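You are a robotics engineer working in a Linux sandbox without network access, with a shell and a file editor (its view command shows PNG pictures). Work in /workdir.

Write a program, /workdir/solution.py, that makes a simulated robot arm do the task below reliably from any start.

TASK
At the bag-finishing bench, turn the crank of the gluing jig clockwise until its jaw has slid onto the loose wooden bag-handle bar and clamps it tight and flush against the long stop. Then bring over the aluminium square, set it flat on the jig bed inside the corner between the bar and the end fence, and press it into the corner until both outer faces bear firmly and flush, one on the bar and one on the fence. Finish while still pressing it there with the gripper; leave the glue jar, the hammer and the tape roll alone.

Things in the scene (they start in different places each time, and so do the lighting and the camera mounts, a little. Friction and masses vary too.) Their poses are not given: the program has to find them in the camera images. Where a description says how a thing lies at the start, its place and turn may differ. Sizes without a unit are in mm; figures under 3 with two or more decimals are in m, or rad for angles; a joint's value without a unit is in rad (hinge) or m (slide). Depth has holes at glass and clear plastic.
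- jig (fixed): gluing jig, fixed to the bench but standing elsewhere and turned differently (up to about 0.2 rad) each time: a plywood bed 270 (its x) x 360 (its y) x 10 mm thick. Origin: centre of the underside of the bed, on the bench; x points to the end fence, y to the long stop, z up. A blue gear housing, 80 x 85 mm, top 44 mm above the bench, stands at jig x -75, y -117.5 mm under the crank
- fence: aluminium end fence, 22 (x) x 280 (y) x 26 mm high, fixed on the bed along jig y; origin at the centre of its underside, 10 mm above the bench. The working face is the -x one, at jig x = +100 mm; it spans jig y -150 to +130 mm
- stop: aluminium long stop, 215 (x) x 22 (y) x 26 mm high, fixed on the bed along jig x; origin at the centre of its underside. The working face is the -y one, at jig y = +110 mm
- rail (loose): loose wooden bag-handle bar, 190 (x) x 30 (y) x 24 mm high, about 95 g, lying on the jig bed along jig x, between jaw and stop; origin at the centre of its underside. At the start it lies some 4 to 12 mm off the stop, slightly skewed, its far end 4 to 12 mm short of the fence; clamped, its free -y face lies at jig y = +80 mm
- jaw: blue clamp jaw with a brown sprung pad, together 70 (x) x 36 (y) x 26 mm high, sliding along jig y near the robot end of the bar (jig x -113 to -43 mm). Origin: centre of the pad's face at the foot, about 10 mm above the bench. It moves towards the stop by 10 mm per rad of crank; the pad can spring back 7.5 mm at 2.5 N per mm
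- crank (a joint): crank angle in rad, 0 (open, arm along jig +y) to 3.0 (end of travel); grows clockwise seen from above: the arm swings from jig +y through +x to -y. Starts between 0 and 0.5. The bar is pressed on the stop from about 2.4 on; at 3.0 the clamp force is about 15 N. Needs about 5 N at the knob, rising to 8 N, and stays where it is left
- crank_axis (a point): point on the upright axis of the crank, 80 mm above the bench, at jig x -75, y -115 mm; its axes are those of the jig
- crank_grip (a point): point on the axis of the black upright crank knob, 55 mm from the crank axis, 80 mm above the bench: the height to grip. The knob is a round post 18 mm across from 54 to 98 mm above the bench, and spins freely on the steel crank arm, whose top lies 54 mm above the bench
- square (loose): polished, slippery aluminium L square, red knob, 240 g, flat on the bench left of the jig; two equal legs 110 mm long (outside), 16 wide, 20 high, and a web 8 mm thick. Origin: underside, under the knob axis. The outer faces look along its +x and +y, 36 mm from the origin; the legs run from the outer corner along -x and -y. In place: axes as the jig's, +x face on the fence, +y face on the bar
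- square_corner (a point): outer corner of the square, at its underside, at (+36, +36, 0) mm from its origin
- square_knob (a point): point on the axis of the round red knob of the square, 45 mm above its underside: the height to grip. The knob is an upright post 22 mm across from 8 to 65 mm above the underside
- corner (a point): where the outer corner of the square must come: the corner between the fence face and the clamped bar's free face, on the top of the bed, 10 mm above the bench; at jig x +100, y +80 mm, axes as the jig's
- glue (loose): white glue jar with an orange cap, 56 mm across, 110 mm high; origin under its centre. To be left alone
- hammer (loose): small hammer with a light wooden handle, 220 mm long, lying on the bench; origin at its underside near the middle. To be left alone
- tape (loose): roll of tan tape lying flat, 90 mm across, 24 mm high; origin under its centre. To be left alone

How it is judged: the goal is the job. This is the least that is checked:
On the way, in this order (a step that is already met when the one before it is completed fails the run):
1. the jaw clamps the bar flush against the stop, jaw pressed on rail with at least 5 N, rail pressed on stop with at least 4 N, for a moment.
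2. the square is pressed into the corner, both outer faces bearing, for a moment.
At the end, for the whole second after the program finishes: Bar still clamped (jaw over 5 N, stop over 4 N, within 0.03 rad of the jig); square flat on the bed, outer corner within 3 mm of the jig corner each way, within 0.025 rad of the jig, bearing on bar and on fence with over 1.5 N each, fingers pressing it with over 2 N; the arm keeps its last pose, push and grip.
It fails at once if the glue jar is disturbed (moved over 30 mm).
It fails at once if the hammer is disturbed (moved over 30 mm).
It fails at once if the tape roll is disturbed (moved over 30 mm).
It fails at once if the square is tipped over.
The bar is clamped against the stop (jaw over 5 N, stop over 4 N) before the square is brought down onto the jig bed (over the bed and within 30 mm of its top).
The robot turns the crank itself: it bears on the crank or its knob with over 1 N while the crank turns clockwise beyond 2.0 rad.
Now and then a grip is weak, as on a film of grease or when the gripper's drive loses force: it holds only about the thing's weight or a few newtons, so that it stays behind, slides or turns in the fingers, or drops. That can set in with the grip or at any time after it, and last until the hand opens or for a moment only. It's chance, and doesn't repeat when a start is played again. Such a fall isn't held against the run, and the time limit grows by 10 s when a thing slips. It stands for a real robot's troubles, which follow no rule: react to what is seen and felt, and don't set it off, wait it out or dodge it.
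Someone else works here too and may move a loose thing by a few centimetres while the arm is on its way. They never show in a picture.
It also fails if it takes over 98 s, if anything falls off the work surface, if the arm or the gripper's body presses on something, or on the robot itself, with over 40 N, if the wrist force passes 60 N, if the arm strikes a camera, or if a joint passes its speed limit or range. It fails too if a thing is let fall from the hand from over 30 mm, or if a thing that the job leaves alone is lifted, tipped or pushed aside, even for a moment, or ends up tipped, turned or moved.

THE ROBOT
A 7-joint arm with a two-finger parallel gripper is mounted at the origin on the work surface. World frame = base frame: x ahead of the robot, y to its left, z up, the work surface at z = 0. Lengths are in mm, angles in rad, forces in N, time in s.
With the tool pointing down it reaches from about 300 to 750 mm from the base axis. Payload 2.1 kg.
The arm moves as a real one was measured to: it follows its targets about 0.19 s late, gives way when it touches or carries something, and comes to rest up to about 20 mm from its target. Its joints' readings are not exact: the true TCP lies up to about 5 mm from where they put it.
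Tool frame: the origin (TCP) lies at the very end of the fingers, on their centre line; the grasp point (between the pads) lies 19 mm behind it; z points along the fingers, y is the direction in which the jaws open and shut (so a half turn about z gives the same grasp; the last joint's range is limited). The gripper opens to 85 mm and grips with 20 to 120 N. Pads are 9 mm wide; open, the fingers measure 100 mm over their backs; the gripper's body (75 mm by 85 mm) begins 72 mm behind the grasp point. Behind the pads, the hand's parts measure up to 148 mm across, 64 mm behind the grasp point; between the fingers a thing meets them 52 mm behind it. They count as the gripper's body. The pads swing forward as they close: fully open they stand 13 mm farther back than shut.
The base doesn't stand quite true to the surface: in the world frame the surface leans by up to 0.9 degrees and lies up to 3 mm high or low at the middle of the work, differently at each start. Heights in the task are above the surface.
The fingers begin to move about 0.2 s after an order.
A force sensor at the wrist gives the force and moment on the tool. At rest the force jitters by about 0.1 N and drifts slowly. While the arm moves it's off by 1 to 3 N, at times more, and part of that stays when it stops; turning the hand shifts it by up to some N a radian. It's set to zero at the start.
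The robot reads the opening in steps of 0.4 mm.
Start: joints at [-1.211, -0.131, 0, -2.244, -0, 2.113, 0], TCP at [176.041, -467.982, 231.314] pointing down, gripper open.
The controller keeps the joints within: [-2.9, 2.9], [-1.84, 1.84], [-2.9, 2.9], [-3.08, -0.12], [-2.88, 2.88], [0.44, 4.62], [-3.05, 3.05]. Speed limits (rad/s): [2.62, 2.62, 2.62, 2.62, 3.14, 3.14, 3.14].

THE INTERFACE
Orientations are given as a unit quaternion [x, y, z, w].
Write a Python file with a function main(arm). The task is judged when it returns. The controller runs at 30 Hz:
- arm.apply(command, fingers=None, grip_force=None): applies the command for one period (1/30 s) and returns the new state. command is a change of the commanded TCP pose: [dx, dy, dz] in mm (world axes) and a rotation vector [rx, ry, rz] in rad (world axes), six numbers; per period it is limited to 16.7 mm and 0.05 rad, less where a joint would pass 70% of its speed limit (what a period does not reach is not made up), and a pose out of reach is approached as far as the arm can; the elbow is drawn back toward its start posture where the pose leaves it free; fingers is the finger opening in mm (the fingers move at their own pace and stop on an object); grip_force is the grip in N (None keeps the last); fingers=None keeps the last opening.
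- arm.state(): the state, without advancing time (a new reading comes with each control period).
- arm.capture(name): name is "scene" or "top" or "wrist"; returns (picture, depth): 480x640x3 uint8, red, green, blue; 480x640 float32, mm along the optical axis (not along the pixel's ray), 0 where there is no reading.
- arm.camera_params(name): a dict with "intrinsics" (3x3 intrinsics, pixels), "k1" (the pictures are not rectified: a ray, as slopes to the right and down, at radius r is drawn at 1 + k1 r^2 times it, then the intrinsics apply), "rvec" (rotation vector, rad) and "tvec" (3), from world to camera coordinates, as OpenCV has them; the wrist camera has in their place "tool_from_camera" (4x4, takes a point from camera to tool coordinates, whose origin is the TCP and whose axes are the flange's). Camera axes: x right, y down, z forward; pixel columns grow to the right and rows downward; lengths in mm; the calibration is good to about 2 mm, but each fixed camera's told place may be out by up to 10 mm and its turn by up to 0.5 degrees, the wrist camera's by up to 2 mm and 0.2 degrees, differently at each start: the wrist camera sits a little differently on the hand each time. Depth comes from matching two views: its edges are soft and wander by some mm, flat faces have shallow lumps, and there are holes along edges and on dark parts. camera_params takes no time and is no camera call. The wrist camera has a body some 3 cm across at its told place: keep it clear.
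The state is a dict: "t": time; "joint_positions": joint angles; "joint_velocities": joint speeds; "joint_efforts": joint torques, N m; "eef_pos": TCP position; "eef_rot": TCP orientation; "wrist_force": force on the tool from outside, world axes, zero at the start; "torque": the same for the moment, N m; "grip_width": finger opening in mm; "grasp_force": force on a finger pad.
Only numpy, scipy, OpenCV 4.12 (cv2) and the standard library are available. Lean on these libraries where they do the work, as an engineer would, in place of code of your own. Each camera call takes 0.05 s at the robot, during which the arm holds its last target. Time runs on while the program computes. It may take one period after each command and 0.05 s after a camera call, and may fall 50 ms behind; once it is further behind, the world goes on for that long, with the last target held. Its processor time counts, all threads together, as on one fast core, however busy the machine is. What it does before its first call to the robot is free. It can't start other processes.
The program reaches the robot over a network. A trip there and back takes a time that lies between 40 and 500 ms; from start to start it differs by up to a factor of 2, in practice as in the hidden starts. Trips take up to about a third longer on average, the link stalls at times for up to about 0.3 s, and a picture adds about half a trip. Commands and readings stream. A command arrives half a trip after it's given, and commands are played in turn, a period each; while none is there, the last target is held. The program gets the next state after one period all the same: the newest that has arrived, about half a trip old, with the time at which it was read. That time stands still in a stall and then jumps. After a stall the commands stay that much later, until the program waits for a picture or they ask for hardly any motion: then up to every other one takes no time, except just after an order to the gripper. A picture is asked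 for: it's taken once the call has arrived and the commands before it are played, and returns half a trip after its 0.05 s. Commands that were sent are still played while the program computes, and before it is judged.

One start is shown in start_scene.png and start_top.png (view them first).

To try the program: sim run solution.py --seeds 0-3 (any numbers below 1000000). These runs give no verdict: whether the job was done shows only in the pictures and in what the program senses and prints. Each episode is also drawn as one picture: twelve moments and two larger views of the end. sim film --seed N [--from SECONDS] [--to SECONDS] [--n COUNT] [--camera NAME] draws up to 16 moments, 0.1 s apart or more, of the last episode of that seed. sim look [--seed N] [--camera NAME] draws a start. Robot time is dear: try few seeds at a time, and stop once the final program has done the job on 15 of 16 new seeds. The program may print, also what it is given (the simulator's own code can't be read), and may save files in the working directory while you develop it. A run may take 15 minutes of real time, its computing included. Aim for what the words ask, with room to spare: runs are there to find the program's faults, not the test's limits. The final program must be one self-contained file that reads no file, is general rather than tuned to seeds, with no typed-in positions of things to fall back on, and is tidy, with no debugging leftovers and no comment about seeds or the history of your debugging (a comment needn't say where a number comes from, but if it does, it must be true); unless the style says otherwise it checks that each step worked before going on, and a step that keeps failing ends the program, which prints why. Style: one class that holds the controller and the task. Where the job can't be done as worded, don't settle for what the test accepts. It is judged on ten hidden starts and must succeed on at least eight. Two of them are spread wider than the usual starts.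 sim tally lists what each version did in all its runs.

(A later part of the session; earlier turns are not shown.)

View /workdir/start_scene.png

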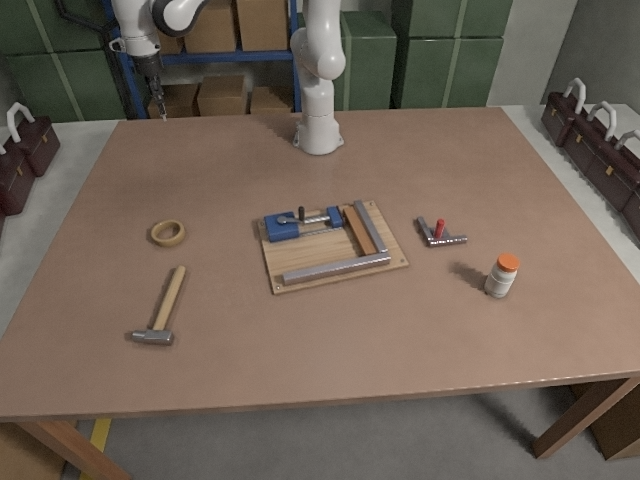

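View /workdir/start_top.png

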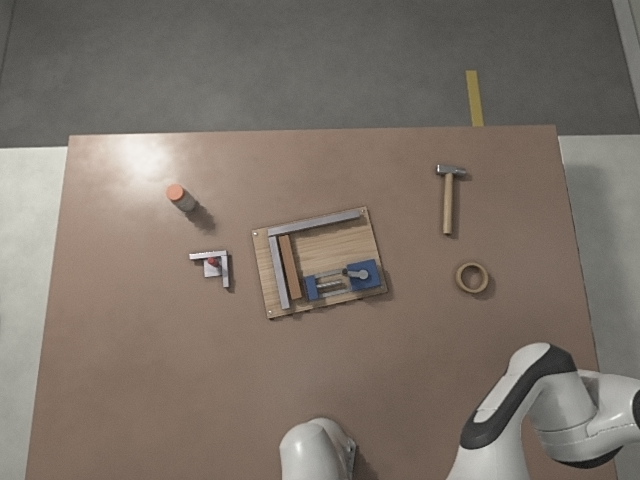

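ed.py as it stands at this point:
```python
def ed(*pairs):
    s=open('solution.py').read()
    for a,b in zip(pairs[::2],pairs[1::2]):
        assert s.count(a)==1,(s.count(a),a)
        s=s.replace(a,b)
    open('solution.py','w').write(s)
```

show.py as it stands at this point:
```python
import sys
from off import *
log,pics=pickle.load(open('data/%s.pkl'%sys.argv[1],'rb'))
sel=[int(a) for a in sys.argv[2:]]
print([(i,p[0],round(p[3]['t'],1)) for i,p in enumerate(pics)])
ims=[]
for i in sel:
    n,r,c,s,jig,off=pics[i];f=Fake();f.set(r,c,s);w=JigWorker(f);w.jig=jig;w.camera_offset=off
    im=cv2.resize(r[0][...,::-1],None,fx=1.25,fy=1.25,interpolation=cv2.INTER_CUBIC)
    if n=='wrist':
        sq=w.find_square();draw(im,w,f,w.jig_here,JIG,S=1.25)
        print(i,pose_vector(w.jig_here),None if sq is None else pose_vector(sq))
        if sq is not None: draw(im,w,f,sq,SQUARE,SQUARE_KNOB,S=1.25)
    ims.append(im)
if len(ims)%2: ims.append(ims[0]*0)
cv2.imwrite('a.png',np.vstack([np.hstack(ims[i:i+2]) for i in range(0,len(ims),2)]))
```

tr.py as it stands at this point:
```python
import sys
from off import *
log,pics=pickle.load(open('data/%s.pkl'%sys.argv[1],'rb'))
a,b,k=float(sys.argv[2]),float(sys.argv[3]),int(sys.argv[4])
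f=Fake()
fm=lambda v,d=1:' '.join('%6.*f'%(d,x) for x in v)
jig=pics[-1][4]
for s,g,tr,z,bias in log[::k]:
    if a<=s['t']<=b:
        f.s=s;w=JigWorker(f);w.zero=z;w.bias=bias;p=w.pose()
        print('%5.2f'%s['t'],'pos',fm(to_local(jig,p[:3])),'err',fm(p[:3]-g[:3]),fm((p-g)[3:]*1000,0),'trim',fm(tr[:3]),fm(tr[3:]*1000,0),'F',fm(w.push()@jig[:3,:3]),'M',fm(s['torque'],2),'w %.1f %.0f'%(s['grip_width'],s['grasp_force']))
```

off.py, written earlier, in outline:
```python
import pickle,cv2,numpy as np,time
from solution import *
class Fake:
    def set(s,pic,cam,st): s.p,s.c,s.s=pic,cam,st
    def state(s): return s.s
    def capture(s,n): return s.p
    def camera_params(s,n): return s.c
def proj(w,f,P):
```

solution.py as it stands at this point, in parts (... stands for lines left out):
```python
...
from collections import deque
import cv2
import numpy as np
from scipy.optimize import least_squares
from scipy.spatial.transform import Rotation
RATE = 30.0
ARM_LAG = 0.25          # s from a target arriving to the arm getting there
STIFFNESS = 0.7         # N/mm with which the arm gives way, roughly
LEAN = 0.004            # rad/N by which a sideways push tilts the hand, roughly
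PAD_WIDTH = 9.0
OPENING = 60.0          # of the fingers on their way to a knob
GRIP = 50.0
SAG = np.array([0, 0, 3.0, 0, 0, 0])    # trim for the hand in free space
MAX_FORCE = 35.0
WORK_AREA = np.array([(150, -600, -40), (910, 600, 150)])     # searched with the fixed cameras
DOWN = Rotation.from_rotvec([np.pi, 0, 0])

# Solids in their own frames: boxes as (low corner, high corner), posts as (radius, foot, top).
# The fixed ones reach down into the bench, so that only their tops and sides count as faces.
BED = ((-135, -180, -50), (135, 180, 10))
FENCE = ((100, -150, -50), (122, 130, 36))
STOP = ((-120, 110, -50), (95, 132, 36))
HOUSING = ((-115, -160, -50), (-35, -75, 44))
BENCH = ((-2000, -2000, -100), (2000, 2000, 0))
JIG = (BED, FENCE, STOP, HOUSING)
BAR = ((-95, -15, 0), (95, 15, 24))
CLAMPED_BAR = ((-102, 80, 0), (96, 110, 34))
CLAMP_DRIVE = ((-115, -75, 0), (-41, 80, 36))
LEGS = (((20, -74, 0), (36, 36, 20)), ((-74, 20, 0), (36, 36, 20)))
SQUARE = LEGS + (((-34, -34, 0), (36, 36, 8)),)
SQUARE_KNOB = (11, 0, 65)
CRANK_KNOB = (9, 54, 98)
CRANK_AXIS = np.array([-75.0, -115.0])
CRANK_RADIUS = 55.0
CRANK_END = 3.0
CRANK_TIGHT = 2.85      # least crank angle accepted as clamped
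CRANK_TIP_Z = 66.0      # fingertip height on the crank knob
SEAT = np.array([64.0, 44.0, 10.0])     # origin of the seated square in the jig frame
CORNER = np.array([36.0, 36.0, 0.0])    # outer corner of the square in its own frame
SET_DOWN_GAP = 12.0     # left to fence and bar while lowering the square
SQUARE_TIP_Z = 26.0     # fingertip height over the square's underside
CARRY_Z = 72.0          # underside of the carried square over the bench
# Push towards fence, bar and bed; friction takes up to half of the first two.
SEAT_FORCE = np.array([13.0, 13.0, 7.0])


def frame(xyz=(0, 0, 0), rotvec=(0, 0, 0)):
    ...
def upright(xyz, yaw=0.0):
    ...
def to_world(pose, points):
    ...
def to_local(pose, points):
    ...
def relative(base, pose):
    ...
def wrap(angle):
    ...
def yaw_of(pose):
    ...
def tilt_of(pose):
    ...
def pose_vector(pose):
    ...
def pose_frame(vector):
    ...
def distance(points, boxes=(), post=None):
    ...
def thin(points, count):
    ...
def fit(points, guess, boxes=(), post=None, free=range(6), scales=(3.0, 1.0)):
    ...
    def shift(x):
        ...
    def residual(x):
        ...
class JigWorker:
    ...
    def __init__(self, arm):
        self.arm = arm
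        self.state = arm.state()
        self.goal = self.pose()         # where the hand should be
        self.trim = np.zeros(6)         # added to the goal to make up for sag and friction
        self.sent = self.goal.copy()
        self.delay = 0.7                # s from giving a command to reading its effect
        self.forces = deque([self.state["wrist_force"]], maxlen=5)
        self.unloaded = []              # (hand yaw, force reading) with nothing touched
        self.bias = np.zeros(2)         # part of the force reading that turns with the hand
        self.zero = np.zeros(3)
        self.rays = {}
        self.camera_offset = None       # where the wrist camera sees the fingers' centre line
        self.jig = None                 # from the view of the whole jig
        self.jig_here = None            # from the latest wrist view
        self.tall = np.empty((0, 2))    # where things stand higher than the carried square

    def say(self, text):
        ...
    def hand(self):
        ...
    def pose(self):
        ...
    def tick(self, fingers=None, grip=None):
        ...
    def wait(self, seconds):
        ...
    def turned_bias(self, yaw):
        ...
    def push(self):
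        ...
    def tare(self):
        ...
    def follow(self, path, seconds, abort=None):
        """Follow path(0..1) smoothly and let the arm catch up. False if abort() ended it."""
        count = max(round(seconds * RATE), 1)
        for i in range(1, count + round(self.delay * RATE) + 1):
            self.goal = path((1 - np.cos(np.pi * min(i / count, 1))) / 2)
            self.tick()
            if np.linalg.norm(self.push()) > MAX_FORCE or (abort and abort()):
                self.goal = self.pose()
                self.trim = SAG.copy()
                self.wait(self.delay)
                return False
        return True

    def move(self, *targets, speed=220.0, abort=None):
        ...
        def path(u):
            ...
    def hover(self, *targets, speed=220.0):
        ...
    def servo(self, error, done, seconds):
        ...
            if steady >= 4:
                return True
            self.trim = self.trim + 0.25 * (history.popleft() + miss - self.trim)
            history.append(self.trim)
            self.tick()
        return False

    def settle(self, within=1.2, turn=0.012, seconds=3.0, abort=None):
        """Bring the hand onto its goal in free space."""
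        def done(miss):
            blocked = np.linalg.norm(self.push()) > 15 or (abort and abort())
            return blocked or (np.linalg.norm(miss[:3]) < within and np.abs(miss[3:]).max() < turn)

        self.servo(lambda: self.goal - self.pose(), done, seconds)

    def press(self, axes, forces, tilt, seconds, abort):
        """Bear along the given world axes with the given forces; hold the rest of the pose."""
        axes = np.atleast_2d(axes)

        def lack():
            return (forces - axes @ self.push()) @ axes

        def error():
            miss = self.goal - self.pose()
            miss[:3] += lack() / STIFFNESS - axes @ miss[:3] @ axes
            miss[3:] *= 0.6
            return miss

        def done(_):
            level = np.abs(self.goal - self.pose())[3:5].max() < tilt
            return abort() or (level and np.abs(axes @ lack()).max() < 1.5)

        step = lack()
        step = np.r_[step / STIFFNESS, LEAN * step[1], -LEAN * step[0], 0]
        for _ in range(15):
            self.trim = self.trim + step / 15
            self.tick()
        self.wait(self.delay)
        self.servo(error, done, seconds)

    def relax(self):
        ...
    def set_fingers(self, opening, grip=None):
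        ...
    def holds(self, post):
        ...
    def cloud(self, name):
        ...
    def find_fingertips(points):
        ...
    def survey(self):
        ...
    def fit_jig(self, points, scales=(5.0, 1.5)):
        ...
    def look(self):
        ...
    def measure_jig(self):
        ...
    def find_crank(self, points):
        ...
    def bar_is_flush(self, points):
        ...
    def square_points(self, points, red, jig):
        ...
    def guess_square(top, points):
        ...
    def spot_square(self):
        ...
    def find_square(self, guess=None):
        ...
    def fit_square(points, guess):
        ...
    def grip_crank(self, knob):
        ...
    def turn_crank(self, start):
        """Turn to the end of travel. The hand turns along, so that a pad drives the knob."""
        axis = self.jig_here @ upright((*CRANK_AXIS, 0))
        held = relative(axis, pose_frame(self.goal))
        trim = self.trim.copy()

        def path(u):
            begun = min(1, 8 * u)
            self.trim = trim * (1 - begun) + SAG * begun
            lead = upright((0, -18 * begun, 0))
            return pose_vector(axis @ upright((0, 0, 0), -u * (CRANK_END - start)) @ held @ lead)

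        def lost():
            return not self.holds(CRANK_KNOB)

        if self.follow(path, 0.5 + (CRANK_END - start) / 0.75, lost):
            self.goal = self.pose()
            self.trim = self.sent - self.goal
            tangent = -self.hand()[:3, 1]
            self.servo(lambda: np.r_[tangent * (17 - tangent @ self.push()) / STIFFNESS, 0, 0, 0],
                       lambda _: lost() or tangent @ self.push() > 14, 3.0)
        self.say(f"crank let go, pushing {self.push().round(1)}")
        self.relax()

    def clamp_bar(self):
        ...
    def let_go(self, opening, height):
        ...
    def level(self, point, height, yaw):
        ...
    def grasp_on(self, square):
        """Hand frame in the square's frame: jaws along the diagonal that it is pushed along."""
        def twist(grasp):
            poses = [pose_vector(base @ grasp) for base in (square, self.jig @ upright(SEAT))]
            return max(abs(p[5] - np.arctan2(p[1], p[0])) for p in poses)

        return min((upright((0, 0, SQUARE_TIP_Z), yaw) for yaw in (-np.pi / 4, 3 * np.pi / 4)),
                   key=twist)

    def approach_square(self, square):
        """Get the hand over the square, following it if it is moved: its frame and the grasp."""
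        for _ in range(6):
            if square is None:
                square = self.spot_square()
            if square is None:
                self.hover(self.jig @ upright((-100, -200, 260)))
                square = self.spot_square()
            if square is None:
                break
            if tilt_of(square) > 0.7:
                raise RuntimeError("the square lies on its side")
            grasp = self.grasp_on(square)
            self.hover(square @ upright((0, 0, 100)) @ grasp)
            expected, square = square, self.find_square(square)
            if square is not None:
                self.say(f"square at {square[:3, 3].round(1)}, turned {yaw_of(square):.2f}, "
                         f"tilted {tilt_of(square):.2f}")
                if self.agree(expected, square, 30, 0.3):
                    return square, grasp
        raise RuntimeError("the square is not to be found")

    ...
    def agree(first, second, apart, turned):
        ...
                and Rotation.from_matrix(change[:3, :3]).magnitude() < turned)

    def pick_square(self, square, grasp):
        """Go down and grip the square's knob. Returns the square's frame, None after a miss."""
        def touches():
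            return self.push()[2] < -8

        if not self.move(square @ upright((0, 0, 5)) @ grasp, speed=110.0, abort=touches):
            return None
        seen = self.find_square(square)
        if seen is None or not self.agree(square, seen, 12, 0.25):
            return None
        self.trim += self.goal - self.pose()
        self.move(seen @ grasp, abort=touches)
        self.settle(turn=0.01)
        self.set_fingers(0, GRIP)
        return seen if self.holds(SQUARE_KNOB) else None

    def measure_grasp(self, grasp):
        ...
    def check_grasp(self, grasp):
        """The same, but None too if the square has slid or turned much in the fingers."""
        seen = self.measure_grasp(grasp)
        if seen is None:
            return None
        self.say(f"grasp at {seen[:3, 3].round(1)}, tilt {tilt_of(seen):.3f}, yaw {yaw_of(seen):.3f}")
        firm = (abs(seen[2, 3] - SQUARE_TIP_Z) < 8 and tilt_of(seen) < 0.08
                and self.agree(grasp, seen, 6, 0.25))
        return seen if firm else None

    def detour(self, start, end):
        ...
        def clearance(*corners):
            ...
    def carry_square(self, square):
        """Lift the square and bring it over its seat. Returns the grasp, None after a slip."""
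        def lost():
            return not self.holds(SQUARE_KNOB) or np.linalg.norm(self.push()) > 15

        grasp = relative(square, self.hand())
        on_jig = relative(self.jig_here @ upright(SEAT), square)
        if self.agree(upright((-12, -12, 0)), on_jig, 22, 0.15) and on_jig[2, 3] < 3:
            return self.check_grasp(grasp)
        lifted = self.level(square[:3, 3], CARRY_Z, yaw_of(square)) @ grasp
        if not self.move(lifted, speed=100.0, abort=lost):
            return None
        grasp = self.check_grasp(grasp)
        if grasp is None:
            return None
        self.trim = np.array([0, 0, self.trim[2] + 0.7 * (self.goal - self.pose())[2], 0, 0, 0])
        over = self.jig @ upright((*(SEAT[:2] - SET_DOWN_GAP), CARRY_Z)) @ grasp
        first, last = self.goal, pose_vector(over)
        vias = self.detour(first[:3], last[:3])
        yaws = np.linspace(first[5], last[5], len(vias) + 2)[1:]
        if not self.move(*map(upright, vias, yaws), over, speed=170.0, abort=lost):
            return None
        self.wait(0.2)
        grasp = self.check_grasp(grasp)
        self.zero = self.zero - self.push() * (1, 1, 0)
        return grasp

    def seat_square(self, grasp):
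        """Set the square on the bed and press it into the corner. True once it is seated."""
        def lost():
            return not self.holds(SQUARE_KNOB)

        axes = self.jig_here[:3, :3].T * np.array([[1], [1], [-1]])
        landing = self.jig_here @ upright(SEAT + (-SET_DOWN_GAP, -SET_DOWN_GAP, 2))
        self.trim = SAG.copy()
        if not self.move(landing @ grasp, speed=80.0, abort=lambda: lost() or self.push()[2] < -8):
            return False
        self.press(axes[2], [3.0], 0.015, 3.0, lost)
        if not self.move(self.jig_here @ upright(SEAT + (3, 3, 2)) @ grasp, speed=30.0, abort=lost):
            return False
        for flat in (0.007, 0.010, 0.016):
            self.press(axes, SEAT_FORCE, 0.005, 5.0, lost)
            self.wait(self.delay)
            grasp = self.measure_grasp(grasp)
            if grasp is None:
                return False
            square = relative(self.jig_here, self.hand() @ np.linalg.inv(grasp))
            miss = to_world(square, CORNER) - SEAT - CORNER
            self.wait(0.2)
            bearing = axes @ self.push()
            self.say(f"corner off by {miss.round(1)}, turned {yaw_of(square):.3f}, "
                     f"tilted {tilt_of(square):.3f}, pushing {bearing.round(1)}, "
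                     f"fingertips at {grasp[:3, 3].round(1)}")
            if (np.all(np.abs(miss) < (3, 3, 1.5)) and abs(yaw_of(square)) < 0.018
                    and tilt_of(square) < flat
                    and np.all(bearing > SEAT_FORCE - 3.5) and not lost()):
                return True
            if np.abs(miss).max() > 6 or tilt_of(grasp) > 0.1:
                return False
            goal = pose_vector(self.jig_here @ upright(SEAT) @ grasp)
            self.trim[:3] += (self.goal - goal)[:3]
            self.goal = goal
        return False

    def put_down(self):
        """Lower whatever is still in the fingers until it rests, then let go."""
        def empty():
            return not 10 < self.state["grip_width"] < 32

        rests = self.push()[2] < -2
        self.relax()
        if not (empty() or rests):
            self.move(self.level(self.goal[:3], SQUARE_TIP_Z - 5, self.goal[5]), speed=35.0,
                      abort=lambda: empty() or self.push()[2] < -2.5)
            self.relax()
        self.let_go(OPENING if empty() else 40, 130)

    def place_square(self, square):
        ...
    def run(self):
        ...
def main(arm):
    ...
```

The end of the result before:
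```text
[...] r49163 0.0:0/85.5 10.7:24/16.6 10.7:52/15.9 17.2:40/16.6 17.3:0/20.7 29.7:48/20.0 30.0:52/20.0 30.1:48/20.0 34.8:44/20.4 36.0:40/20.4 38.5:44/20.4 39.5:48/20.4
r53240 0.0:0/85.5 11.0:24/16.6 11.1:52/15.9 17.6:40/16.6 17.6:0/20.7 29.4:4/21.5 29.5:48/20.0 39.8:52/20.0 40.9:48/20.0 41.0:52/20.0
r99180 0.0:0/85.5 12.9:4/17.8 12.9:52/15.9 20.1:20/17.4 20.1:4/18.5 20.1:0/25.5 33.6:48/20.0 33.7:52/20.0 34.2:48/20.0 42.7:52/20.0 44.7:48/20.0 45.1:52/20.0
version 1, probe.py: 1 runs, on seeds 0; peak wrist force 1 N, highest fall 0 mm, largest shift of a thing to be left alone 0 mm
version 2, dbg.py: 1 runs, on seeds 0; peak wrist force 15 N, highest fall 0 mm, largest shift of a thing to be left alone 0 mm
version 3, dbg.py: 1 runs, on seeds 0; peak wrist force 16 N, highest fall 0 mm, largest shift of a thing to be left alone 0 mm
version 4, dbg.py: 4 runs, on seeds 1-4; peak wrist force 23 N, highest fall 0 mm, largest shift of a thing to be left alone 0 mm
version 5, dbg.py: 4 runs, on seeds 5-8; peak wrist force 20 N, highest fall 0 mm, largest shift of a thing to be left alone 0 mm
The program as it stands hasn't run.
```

```bash
cd /workdir; python3 - <<'E'
from ed import ed
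ed('SET_DOWN_GAP = 12.0     # left to fence and bar while lowering the square','LANDING = SEAT + (-8, -12, 6)           # clear of fence, bar and bed',
'upright((*(SEAT[:2] - SET_DOWN_GAP), CARRY_Z))','upright((*LANDING[:2], CARRY_Z))',
'''        landing = self.jig_here @ upright(SEAT + (-SET_DOWN_GAP, -SET_DOWN_GAP, 2))
''','',
'''        if not self.move(landing @ grasp, speed=80.0, abort=lambda: lost() or self.push()[2] < -8):''',
'''        if not self.move(self.jig_here @ upright(LANDING) @ grasp, speed=80.0,
                         abort=lambda: lost() or self.push()[2] < -8):''',
'SEAT + (3, 3, 2)','SEAT + (2, 7, 6)')
E
cat > inj.sh <<'E'
#!/bin/bash
# $1 seed, $2 jig-y at which the square is dropped, $3 = 1 to lose the crank knob too
cat solution.py dbg_tail.py > inj.py
cat >> inj.py <<F
_old=_Rec.apply; _done=set()
def _ap(s,c,fingers=None,grip_force=None):
    w=s.w
    if w.jig is not None:
        p=to_local(w.jig,w.state['eef_pos']); g=w.state['grip_width']
        if 'a' not in _done and 18.5<g<22 and w.state['grasp_force']>20 and p[2]>70 and -50<p[1]<$2+35:
            _done.add('a'); fingers=30; print('INJECT drop',w.state['t'],p)
        if $3 and 'b' not in _done and g<18 and p[1]<-120:
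            _done.add('b'); fingers=40; print('INJECT crank',w.state['t'],p)
    return _old(s,c,fingers,grip_force)
_Rec.apply=_ap
F
sim run inj.py --seeds $1
E
chmod +x inj.sh; ./inj.sh 9 170 1; ./inj.sh 10 260 0
```

```text
seed 9: ran (80.74 s, 3.8 s of it while the program computed)
  peaks (forces smoothed over 0.04 s; joint_speed as a share of its limit): {'wrist_N': 18.86, 'joint_speed': 0.47}; upsets: ['square was moved 22 mm at 39.4 s']
  printed:
      0.4 s  jig near (608, -2), turned 0.10; delay 0.49 s
      5.7 s  jig at [596.8 -12.6  -2.4], turned 0.118
      5.7 s  crank at -0.00
    INJECT crank 16.1917 [ -20.9669561  -120.39300262   65.10718416]
     17.2 s  crank let go, pushing [-1.4 -1.6  0.6]
     22.1 s  jig at [596.6 -12.3  -2.2], turned 0.114
     22.1 s  crank at 2.35
     31.9 s  crank let go, pushing [-13.7  -5.4   2.5]
     37.5 s  jig at [596.7 -12.4  -2.2], turned 0.115
     37.5 s  crank at 3.01
     37.5 s  bar -0.7 mm off the stop, skewed -0.002
     40.8 s  square at [362.2 249.7  -1. ], turned -1.47, tilted 0.02
     42.4 s  square at [361.7 249.7  -1.1], turned -1.47, tilted 0.02
     49.7 s  grasp at [ 0.3 -0.2 26.2], tilt 0.002, yaw 2.338
    INJECT drop 51.05 [-144.22365035  200.56934441  101.45740442]
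     51.9 s  the square was missed, slipped or did not seat; taking it afresh
     62.6 s  square at [513.2  98.4  34.3], turned -0.55, tilted 0.03
     68.4 s  grasp at [ 0.8  0.2 26.8], tilt 0.002, yaw -0.784
     70.8 s  grasp at [ 0.7  0.1 26.8], tilt 0.001, yaw -0.787
     79.3 s  corner off by [ 0.7  1.4 -0.1], turned -0.002, tilted 0.002, pushing [12.9 12.   7.1], fingertips at [ 1.   0.4 26.8]
     79.3 s  done: the bar is clamped and the square is pressed into the corner
    data/r60357.pkl [1.37876396 1.58309416 0.        ]
seed 9 drawn, picture: /workdir/pics/film_12_9.png
1 run
seed 10: ran (64.33 s, 2.89 s of it while the program computed)
  peaks (forces smoothed over 0.04 s; joint_speed as a share of its limit): {'wrist_N': 19.19, 'joint_speed': 0.37}
  printed:
      0.4 s  jig near (548, 6), turned -0.14; delay 0.50 s
      5.8 s  jig at [547.5  -0.2  -0.7], turned -0.135
      5.8 s  crank at 0.24
     19.4 s  crank let go, pushing [-15.3  -0.7   6.1]
     25.2 s  jig at [547.3  -0.6  -0.7], turned -0.136
     25.2 s  crank at 3.00
     25.2 s  bar -0.7 mm off the stop, skewed 0.000
     28.7 s  square at [430.6 323.4   2.5], turned 1.08, tilted 0.01
     36.0 s  grasp at [ 0.3  0.8 26.3], tilt 0.003, yaw -0.790
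    INJECT drop 36.9167 [-146.84266469  294.0208589    96.51303743]
     37.9 s  the square was missed, slipped or did not seat; taking it afresh
     44.6 s  square at [485.2 238.1   7.2], turned 0.78, tilted 0.12
     50.8 s  grasp at [ 0.9  0.1 26.7], tilt 0.004, yaw -0.786
     53.9 s  grasp at [ 0.9  0.2 26.7], tilt 0.004, yaw -0.786
     62.9 s  corner off by [ 0.5  0.9 -0.1], turned -0.008, tilted 0.003, pushing [12.9 11.9  7.3], fingertips at [ 1.2  0.7 26.7]
     62.9 s  done: the bar is clamped and the square is pressed into the corner
    data/r697.pkl [ 2.64099304 -0.33697237  0.        ]
seed 10 drawn, picture: /workdir/pics/film_13_10.png
1 run
```

```bash
cd /workdir; python3 show.py r60357 | head -1; python3 tr.py r60357 50.5 68 10; python3 tr.py r697 43 51 10; sim tally | tail -4
```

View /workdir/pics/film_12_9.png

```text
[(0, 'top', 0.4), (1, 'top', 0.7), (2, 'top', 1.0), (3, 'top', 1.2), (4, 'top', 1.5), (5, 'wrist', 5.7), (6, 'wrist', 9.1), (7, 'wrist', 10.9), (8, 'wrist', 22.1), (9, 'wrist', 24.5), (10, 'wrist', 26.4), (11, 'wrist', 37.5), (12, 'wrist', 40.8), (13, 'wrist', 42.4), (14, 'wrist', 44.4), (15, 'wrist', 49.7), (16, 'wrist', 57.3), (17, 'wrist', 62.6), (18, 'wrist', 64.7), (19, 'wrist', 68.4), (20, 'wrist', 70.8), (21, 'wrist', 78.9)]
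50.62 pos -186.5  264.9   95.3 err  -40.5   40.5   -4.4     -9     -5   -245 trim    0.0    0.0    6.4      0      0      0 F   -0.3   -0.4    3.1 M   0.04   0.14  -0.08 w 20.0 49
50.94 pos -157.4  219.1  100.4 err  -58.2   52.0    1.3     -7    -12   -334 trim    0.0    0.0    6.4      0      0      0 F    0.8   -0.1    2.5 M  -0.04   0.11  -0.07 w 20.0 49
51.29 pos -111.7  156.6  101.4 err  -70.1   40.2    3.1      3    -17   -344 trim    0.0    0.0    6.4      0      0      0 F    0.1    0.3    2.6 M  -0.11   0.10  -0.08 w 20.0 49
51.62 pos  -55.4  105.6  106.2 err   33.9  -20.1    4.2     -4     -3    164 trim    0.0    0.0    3.0      0      0      0 F    1.0    0.1   -0.5 M  -0.10   0.03  -0.10 w 30.0 0
51.93 pos  -52.0  102.9   96.7 err   37.5  -22.5   -5.3     -7     21    123 trim    0.0    0.0    3.0      0      0      0 F   -2.3   -1.6    0.7 M  -0.19  -0.04  -0.09 w 30.0 0
52.27 pos  -80.3  130.0   99.5 err  -31.2   23.7    2.7     13      2    -77 trim    0.0    0.0    3.0      0      0      0 F    1.5   -1.8   -0.3 M   0.03   0.23  -0.09 w 30.0 0
52.61 pos  -56.4  102.8   98.1 err   -4.3   -0.5    3.7      8    -10    -26 trim    0.0    0.0    3.0      0      0      0 F   -0.2    0.5    0.3 M  -0.15   0.03  -0.10 w 30.0 0
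52.94 pos  -56.5  104.8   95.0 err   -4.6    1.5    9.6      8     -6    -21 trim    0.0    0.0    3.0      0      0      0 F    0.4   -0.1   -0.2 M  -0.09   0.04  -0.09 w 30.0 0
53.27 pos  -59.6  105.0   88.0 err   -7.7    1.4   16.6      7      7    -21 trim    0.0    0.0    3.0      0      0      0 F    0.3    0.2    0.1 M  -0.10   0.02  -0.09 w 30.0 0
53.62 pos  -60.9  104.8   74.7 err   -9.0    1.0   19.5      5     16    -21 trim    0.0    0.0    3.0      0      0      0 F    0.1   -0.3    0.5 M  -0.10   0.01  -0.09 w 30.0 0
53.93 pos  -59.9  104.7   59.2 err   -8.0    1.0   19.3      4     17    -21 trim    0.0    0.0    3.0      0      0      0 F    0.3    0.5   -0.3 M  -0.09  -0.01  -0.09 w 30.0 0
54.27 pos  -57.8  104.6   57.9 err    1.8    0.2    0.2      2     -5     -1 trim    0.0    0.0    3.0      0      0      0 F    2.4    0.1   -4.9 M  -0.09   0.56  -0.09 w 30.0 3
54.62 pos  -57.8  104.7   58.0 err   -0.0   -0.0   -0.0      1      0     -0 trim    0.0    0.0    3.0      0      0      0 F    0.9    0.3   -3.9 M  -0.20   0.17  -0.09 w 30.0 2
54.96 pos  -57.8  104.7   58.0 err   -0.0    0.0   -0.0      3      0     -1 trim    0.0    0.0    3.0      0      0      0 F    0.8    0.4   -3.5 M  -0.15   0.18  -0.10 w 30.0 2
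55.28 pos  -57.9  104.8   57.9 err   -0.0    0.1   -0.0      4      1     -2 trim    0.0    0.0    3.0      0      0      0 F    0.2    0.1    0.2 M  -0.16   0.07  -0.10 w 35.9 0
55.62 pos  -57.9  105.7   57.9 err   -0.2    0.9   -0.5      5      1     -1 trim    0.0    0.0    3.0      0      0      0 F   -0.1    0.2   -0.1 M  -0.08   0.01  -0.08 w 40.0 0
55.96 pos  -57.9  105.8   57.9 err   -1.0    0.8  -38.8      7      1     -1 trim    0.0    0.0    3.0      0      0      0 F    0.1   -0.0   -0.1 M  -0.12   0.02  -0.10 w 40.0 0
56.27 pos  -55.4  106.8   82.7 err    1.0    2.4  -47.4     11      1     -1 trim    0.0    0.0    3.0      0      0      0 F    0.5    0.4    0.6 M  -0.10  -0.01  -0.09 w 40.0 0
56.59 pos  -54.0  107.2  126.3 err    2.9    3.8   -3.8     19     -8     -1 trim    0.0    0.0    3.0      0      0      0 F    0.0    0.3   -1.1 M  -0.12   0.03  -0.08 w 40.0 0
56.96 pos  -55.1  107.1  128.7 err    1.9    3.6   -1.4     19     -6     -0 trim    0.0    0.0    3.0      0      0      0 F   -0.0    0.1    0.1 M  -0.11   0.03  -0.09 w 40.0 0
57.83 pos  -55.1  107.1  128.7 err    2.0    3.4   -1.8     19     -6     35 trim    0.0    0.0    3.0      0      0      0 F   -0.1   -0.0   -0.0 M  -0.11   0.02  -0.08 w 59.9 0
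58.17 pos  -55.1  106.8  128.6 err    2.7    2.3   -3.3     20     -6    173 trim    0.0    0.0    3.0      0      0      0 F   -0.0   -0.1   -0.2 M  -0.11   0.03  -0.11 w 59.9 0
58.49 pos  -55.1  106.6  128.6 err    3.9    0.8   -5.8     22     -5    329 trim    0.0    0.0    3.0      0      0      0 F   -0.3   -0.1   -0.0 M  -0.11   0.04  -0.08 w 59.9 0
58.83 pos  -55.1  106.6  128.6 err    5.3   -0.8   -9.1     24     -4    451 trim    0.0    0.0    3.0      0      0      0 F   -0.4    0.1    0.4 M  -0.12   0.03  -0.10 w 59.9 0
59.17 pos  -55.2  106.9  129.5 err    6.9   -2.6  -12.1     25     -3    546 trim    0.0    0.0    3.0      0      0      0 F   -0.2    0.4    0.1 M  -0.08   0.03  -0.08 w 59.9 0
59.51 pos  -55.6  110.7  134.1 err    8.1   -1.0  -11.9     25     -5    598 trim    0.0    0.0    3.0      0      0      0 F   -0.9    0.3    0.1 M  -0.07   0.04  -0.08 w 59.9 0
59.81 pos  -56.2  113.9  138.4 err    9.1   -0.1  -12.0     25     -6    657 trim    0.0    0.0    3.0      0      0      0 F   -0.7   -0.6   -0.1 M  -0.06   0.05  -0.04 w 59.9 0
60.17 pos  -57.2  116.7  143.5 err    9.7    0.6  -11.1     23     -8    603 trim    0.0    0.0    3.0      0      0      0 F    0.7   -0.7   -0.2 M  -0.00   0.06  -0.03 w 59.9 0
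60.48 pos  -58.3  118.8  147.8 err   10.0    0.8  -10.4     20     -8    558 trim    0.0    0.0    3.0      0      0      0 F   -0.2    0.6   -0.0 M  -0.02   0.02  -0.02 w 59.9 0
60.82 pos  -59.8  120.8  151.7 err    9.6    1.2   -9.2     18     -7    454 trim    0.0    0.0    3.0      0      0      0 F    0.1   -0.4   -0.3 M   0.02   0.00  -0.00 w 59.9 0
61.16 pos  -61.1  122.1  155.0 err    8.9    1.5   -7.7     16     -6    313 trim    0.0    0.0    3.0      0      0      0 F   -0.0    0.7   -0.1 M   0.00  -0.01   0.01 w 59.9 0
61.51 pos  -62.2  122.7  157.3 err    8.1    1.6   -6.1     14     -5    151 trim    0.0    0.0    3.0      0      0      0 F   -0.2    0.3    0.0 M   0.00  -0.01  -0.01 w 59.9 0
61.83 pos  -62.7  122.6  158.4 err    7.6    1.5   -4.9     14     -5     39 trim    0.0    0.0    3.0      0      0      0 F   -0.4    0.2    0.0 M  -0.01  -0.04   0.01 w 59.9 0
62.17 pos  -62.8  122.6  158.6 err    7.5    1.5   -4.8     13     -4     15 trim    0.0    0.0    3.0      0      0      0 F   -0.1   -0.0    0.1 M   0.02  -0.03   0.01 w 59.9 0
63.11 pos  -62.9  122.6  158.6 err    7.7    2.1    8.3     14     -4     15 trim    0.0    0.0    3.0      0      0      0 F    0.2    0.1    0.0 M  -0.00  -0.03  -0.00 w 59.9 0
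63.44 pos  -70.3  122.0  150.4 err    0.8    2.5   41.3     10     10     16 trim    0.0    0.0    3.0      0      0      0 F   -0.3    0.0   -0.7 M   0.01  -0.02   0.01 w 59.9 0
63.77 pos  -74.2  121.9  113.0 err   -3.1    2.9   39.3      8     14     16 trim    0.0    0.0    3.0      0      0      0 F    0.1   -0.2   -0.4 M   0.02  -0.05  -0.00 w 59.9 0
64.11 pos  -74.5  121.3   76.0 err   -3.8    1.7    7.5      4     18     14 trim    0.0    0.0    3.0      0      0      0 F   -0.0    0.1    0.7 M   0.04  -0.07  -0.01 w 59.9 0
64.42 pos  -74.0  120.7   70.0 err   -3.3    1.1    1.6      3     18     14 trim    0.0    0.0    3.0      0      0      0 F    0.2    0.0   -0.3 M   0.01  -0.05  -0.00 w 59.9 0
65.17 pos  -70.9  119.9   70.3 err   -0.5   -1.1    7.1     -2      5      5 trim    3.1   -1.0    1.4     -4    -17    -13 F    0.3    0.2   -0.4 M   0.03  -0.05   0.00 w 59.9 0
65.53 pos  -70.1  120.0   65.3 err    0.3   -0.9    2.2     -1     -1     -0 trim    3.1   -1.0    1.4     -4    -17    -13 F    0.4   -0.2    0.2 M   0.03  -0.05   0.01 w 59.9 0
65.86 pos  -70.0  120.4   65.0 err    0.3   -0.6    1.8     -1     -1     -0 trim    2.8   -0.4   -0.2     -2    -17    -13 F    0.3   -0.1   -0.0 M   0.02  -0.03  -0.01 w 59.9 0
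66.19 pos  -70.1  121.0   64.2 err    0.2   -0.0    1.1     -1     -1      0 trim    2.8   -0.6   -0.5     -2    -16    -13 F    0.4   -0.3   -0.3 M   0.04  -0.03  -0.01 w 59.9 0
66.53 pos  -70.1  120.8   63.7 err    0.2   -0.2    0.6     -1     -0     -0 trim    2.7   -0.5   -0.7     -2    -16    -14 F    0.1   -0.1   -0.3 M   0.02  -0.04   0.00 w 59.9 0
66.86 pos  -70.1  120.8   63.6 err    0.2   -0.2    0.5     -1     -0     -0 trim    2.7   -0.5   -0.7     -2    -16    -14 F    0.1    0.0   -0.2 M   0.03  -0.02  -0.01 w 24.0 0
67.19 pos  -69.6  120.9   63.8 err    0.5   -0.1   -3.6     -1     -2     -0 trim    2.7   -0.5   -0.7     -2    -16    -14 F    1.1   -0.1   -2.9 M  -0.07   0.25  -0.01 w 20.0 49
67.53 pos  -69.6  120.9   64.0 err   -0.3   -0.3  -31.5     -8     -1     -0 trim    2.7   -0.5   -0.7     -2    -16    -14 F    0.4   -0.1    1.9 M  -0.00  -0.02   0.00 w 20.0 49
67.87 pos  -66.2  120.3   78.1 err    3.2   -0.2  -21.7     -4    -15     -3 trim    2.7   -0.5   -0.7     -2    -16    -14 F   -0.0   -0.1    2.2 M   0.03  -0.01  -0.03 w 20.0 49
43.45 pos  -80.2  217.7  129.2 err    7.6  -12.5   -2.8     73    -28    -53 trim    0.0    0.0    3.0      0      0      0 F    0.0   -0.1    0.1 M   0.02   0.08   0.07 w 59.9 0
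43.77 pos  -91.1  222.8  131.1 err    1.6  -19.0   -2.3     71    -23    -37 trim    0.0    0.0    3.0      0      0      0 F    0.1    1.7   -0.9 M   0.03   0.08   0.05 w 59.9 0
44.12 pos  -99.9  243.6  134.3 err   -4.3    2.9    0.8     27    -10     13 trim    0.0    0.0    3.0      0      0      0 F   -0.3    0.2   -0.1 M   0.14   0.03   0.06 w 59.9 0
44.86 pos  -99.5  243.6  133.1 err   -3.8    3.1    1.5     25     -8     13 trim    0.0    0.0    3.0      0      0      0 F   -0.0   -0.1    0.0 M   0.16   0.06   0.05 w 59.9 0
45.21 pos  -99.7  243.0  131.7 err   -3.7    5.9   29.6     24     -6     16 trim    0.0    0.0    3.0      0      0      0 F    0.5   -0.1   -0.3 M   0.17   0.04   0.08 w 59.9 0
45.54 pos  -99.9  238.5  110.2 err   -4.3    6.2   50.6     12     11     18 trim    0.0    0.0    3.0      0      0      0 F   -0.5   -0.1   -0.9 M   0.17   0.04   0.07 w 59.9 0
45.88 pos  -98.4  234.1   64.8 err   -3.7    3.5   24.9      9     16     15 trim    0.0    0.0    3.0      0      0      0 F    0.8   -0.3    0.3 M   0.16   0.02   0.07 w 59.9 0
46.18 pos  -98.0  231.8   42.1 err   -3.9    1.0    2.2      7     19     13 trim    0.0    0.0    3.0      0      0      0 F   -0.3    0.3    1.0 M   0.17   0.01   0.06 w 59.9 0
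47.02 pos  -97.3  231.7   41.3 err   -2.6    0.0    5.3      7     16     12 trim    3.3   -0.9    1.6     -8    -18    -12 F   -0.3   -0.1    0.1 M   0.19   0.02   0.06 w 59.9 0
47.34 pos  -93.9  231.8   39.7 err    1.0   -0.6    5.3      2     -1      0 trim    3.3   -0.9    1.6     -8    -18    -12 F    0.2   -0.2   -0.2 M   0.19   0.04   0.06 w 59.9 0
47.68 pos  -94.4  231.9   36.4 err    0.5   -0.5    2.1      1      0     -1 trim    3.1   -0.7    0.7     -8    -18    -12 F    0.1   -0.2   -0.3 M   0.19   0.04   0.06 w 59.9 0
48.01 pos  -94.3  232.0   36.3 err    0.7   -0.4    1.9      1     -1     -0 trim    2.6   -0.3   -0.4     -8    -17    -11 F    0.1    0.1   -0.2 M   0.20   0.04   0.07 w 59.9 0
48.35 pos  -94.8  232.4   35.1 err    0.2    0.1    0.7     -0     -0      0 trim    2.6   -0.5   -0.8     -8    -17    -12 F   -0.0   -0.1   -0.0 M   0.20   0.03   0.06 w 59.9 0
48.68 pos  -94.5  232.1   34.9 err    0.4   -0.3    0.5     -1     -1     -0 trim    2.6   -0.5   -0.8     -8    -17    -12 F   -0.2   -0.0    0.2 M   0.20   0.04   0.07 w 59.6 0
49.02 pos  -94.2  232.3   34.9 err    0.7   -0.1    0.5     -1     -2      0 trim    2.6   -0.5   -0.8     -8    -17    -12 F    0.5    0.3   -3.0 M   0.08   0.28   0.05 w 20.0 50
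49.34 pos  -94.2  232.3   34.9 err    0.6    0.2   -9.4    -16      1      1 trim    2.6   -0.5   -0.8     -8    -17    -12 F    0.5    0.3   -3.1 M   0.14   0.28   0.05 w 20.0 50
49.69 pos  -92.9  232.4   35.8 err    1.6    1.4  -43.5    -69      9     -1 trim    2.6   -0.5   -0.8     -8    -17    -12 F   -0.1   -0.1    2.6 M   0.29   0.04   0.07 w 20.0 49
50.02 pos  -86.1  235.7   63.0 err    8.9    4.8  -38.9    -63     -9    -23 trim    2.6   -0.5   -0.8     -8    -17    -12 F   -0.5    0.3    2.0 M   0.22   0.04   0.06 w 20.0 49
50.34 pos  -83.3  233.0   91.0 err   11.7    2.0  -11.1    -22    -33    -26 trim    2.6   -0.5   -0.8     -8    -17    -12 F   -0.1   -0.1    1.7 M   0.07   0.11   0.07 w 20.0 49
version 5, dbg.py: 4 runs, on seeds 5-8; peak wrist force 20 N, highest fall 0 mm, largest shift of a thing to be left alone 0 mm
version 6, inj.py: 1 runs, on seeds 9; peak wrist force 19 N, highest fall 27 mm, largest shift of a thing to be left alone 0 mm
version 7, inj.py: 1 runs, on seeds 10; peak wrist force 19 N, highest fall 35 mm, largest shift of a thing to be left alone 0 mm
The program as it stands hasn't run.
Traceback (most recent call last):
  File "/workdir/show.py", line 16, in <module>
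    cv2.imwrite('a.png',np.vstack([np.hstack(ims[i:i+2]) for i in range(0,len(ims),2)]))
                        ~~~~~~~~~^^^^^^^^^^^^^^^^^^^^^^^^^^^^^^^^^^^^^^^^^^^^^^^^^^^^^^
ValueError: need at least one array to concatenate
```

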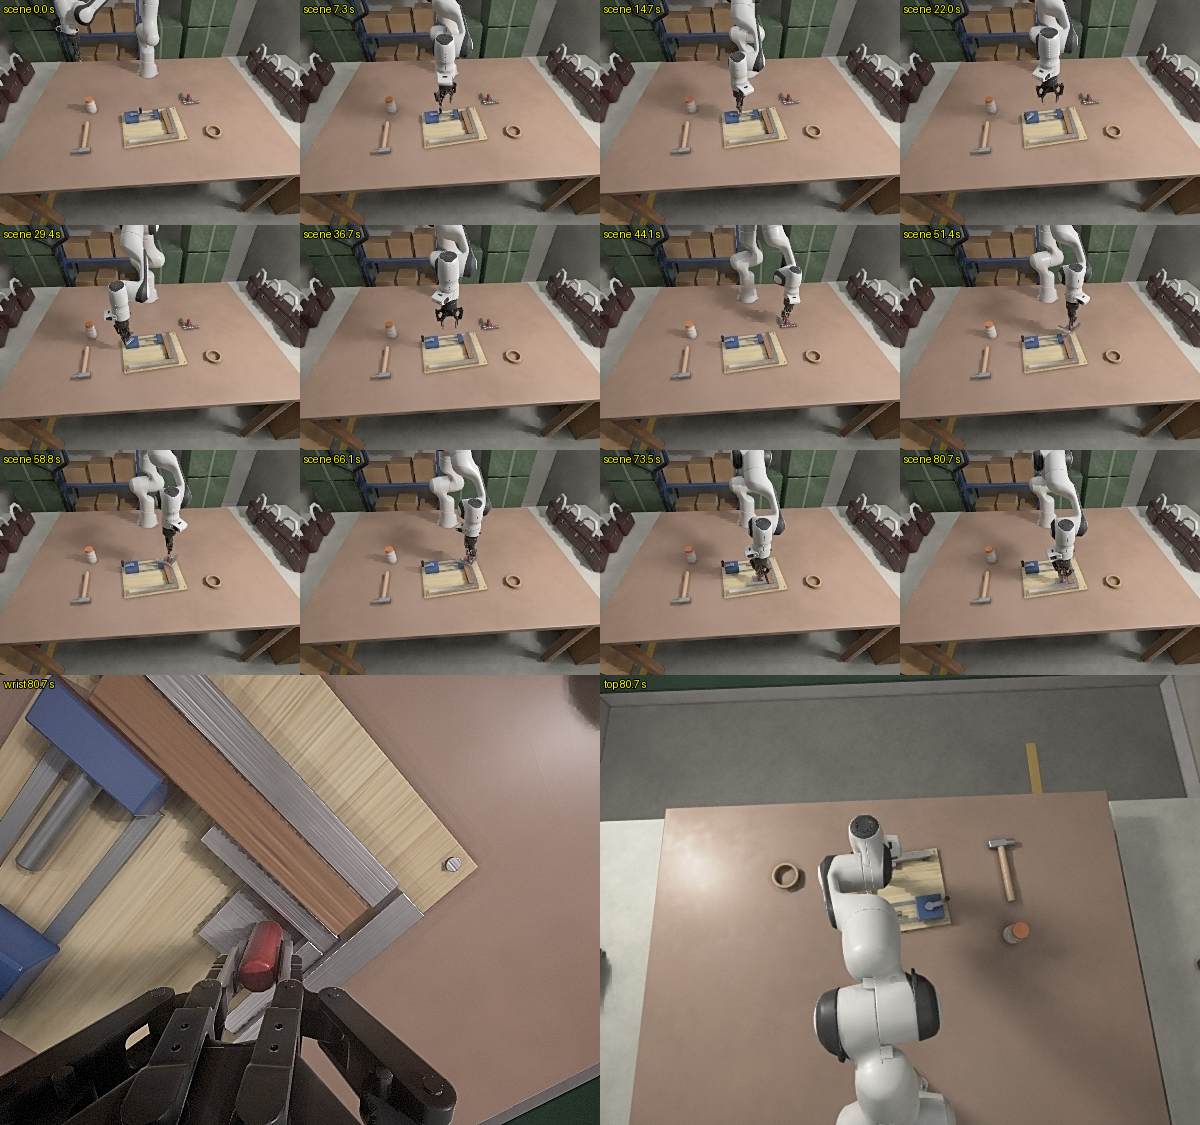

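```bash
cd /workdir; python3 - <<'E'
from ed import ed
s=open('solution.py').read()
def between(a,b): return s[s.index(a):s.index(b)]
ed('''                self.goal = self.pose()
                self.trim = SAG.copy()
                self.wait(self.delay)
''','''                if np.linalg.norm(self.push()) > 7:
                    self.relax()
                self.wait(self.delay)
''',
'(150, -600, -40), (910, 600, 150)','(150, -650, -40), (990, 650, 150)',
between('    def settle(','    def press('),
'''    def settle(self, within, turn):
        """Bring the hand onto its goal in free space, giving up if something is in the way."""
        def done(miss):
            there = np.linalg.norm(miss[:3]) < within and np.abs(miss[3:]).max() < turn
            return there or np.linalg.norm(self.push()) > 15

        self.servo(lambda: self.goal - self.pose(), done, 3.0)

''',
'self.settle(turn=0.01)','self.settle(within=1.2, turn=0.01)',
between('        def twist(grasp):','    def approach_square('),
'''        def effort(grasp):
            pick, seat = (pose_vector(base @ grasp) for base in (square, self.jig @ upright(SEAT)))
            twist = max(abs(pose[5] - np.arctan2(pose[1], pose[0])) for pose in (pick, seat))
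            return max(twist, MAX_TWIST), abs(pick[5] - self.goal[5]) + abs(seat[5] - pick[5])

        return min((upright((0, 0, SQUARE_TIP_Z), yaw) for yaw in (-np.pi / 4, 3 * np.pi / 4)),
                   key=effort)

''',
'MAX_FORCE = 35.0\n','MAX_FORCE = 35.0\nMAX_TWIST = 2.5         # hand yaw off the arm\'s plane that keeps the last joint well in range\n',
'''        if not self.move(square @ upright((0, 0, 5)) @ grasp, speed=110.0, abort=touches):
''','''        way_down = [square @ upright((0, 0, height)) @ grasp for height in (70, 5)]
        if not self.move(*way_down, speed=110.0, abort=touches):
''',
'''            return not 10 < self.state["grip_width"] < 32
''','''            return not (10 < self.state["grip_width"] < 45 and self.state["grasp_force"] > 0.3)
''',
'''            self.move(self.level(self.goal[:3], SQUARE_TIP_Z - 5, self.goal[5]), speed=35.0,
                      abort=lambda: empty() or self.push()[2] < -2.5)
''','''            self.move(self.level(self.goal[:3], SQUARE_TIP_Z - 8, self.goal[5]), speed=35.0,
                      abort=lambda: self.state["grip_width"] < 10 or self.push()[2] < -2.5)
''',
'''        self.say(f"crank let go, pushing {self.push().round(1)}")
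''','',
'''        self.say(f"grasp at {seen[:3, 3].round(1)}, tilt {tilt_of(seen):.3f}, yaw {yaw_of(seen):.3f}")
''','',
'''pushing {bearing.round(1)}, "
                     f"fingertips at {grasp[:3, 3].round(1)}")''','''pushing {bearing.round(1)}")''',
)
E
cat > mar.py <<'E'
import glob,solution
from off import *
for fn in sorted(glob.glob('data/r*.pkl')):
    log,pics=pickle.load(open(fn,'rb'));o=[]
    def fs(points,guess):
        sq=fit(points,guess,SQUARE,SQUARE_KNOB);l=to_local(sq,points);on=abs(distance(l,SQUARE,SQUARE_KNOB))<2
        o.append('S%.2f/%d'%(on.mean(),(on&(l[:,:2].min(1)<-40)).sum()));return sq
    for i,(n,r,c,s,jig,off) in enumerate(pics):
        if n!='wrist' or off is None: continue
        f=Fake();f.set(r,c,s);w=JigWorker(f);w.jig=jig;w.camera_offset=off;w.fit_square=fs
        if s['t']<23.5 or i<9:
            P,_=w.look();l=to_local(w.jig_here,P);rad=np.linalg.norm(l[:,:2]-CRANK_AXIS,axis=1)
            a,k=w.find_crank(P)
            o.append('K%d/%.1f'%(((abs(rad-55)<16)&(abs(l[:,2]-85)<20)).sum(),np.linalg.norm(to_local(w.jig_here,k[:3,3])[:2]-CRANK_AXIS)))
        else: w.find_square()
    n,r,c,s,jig,off=pics[4];f.set(r,c,s);P,red=w.cloud('top')
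    print(fn,(abs(red[:,2]-100)<58).sum(),' '.join(o))
E
python3 mar.py
```

```text
data/r1883.pkl 44 K739/57.3 K1403/55.3 K668/55.1 S0.99/275 S1.00/295 S1.00/297 S1.00/346 S1.00/336 S1.00/276
data/r49163.pkl 38 K743/56.7 K1387/55.1 K643/55.5 S1.00/259 S0.99/248 S1.00/228 S1.00/222 S0.99/170
data/r53240.pkl 36 K692/57.2 K1405/56.0 K664/54.8 S1.00/275 S1.00/324 S1.00/342 S1.00/336 S1.00/284
data/r57953.pkl 31 K674/54.7 K1311/55.0 K609/55.9 S0.99/253 S1.00/238 S1.00/218 S1.00/217 S1.00/190
data/r60357.pkl 32 K703/54.1 K1408/54.5 K559/55.3 S1.00/277 S1.00/260 S1.00/256 S1.00/229 S0.99/194 S1.00/257 S1.00/277 S1.00/335 S1.00/308 S1.00/264
data/r697.pkl 26 K710/57.2 K1380/55.7 K642/55.3 S0.99/269 S1.00/326 S1.00/351 S1.00/296 S1.00/268 S1.00/310 S1.00/332 S1.00/302 S1.00/276
data/r99180.pkl 29 K739/56.8 K1427/55.1 K665/55.2 S0.99/265 S1.00/296 S1.00/315 S1.00/320 S1.00/294
```

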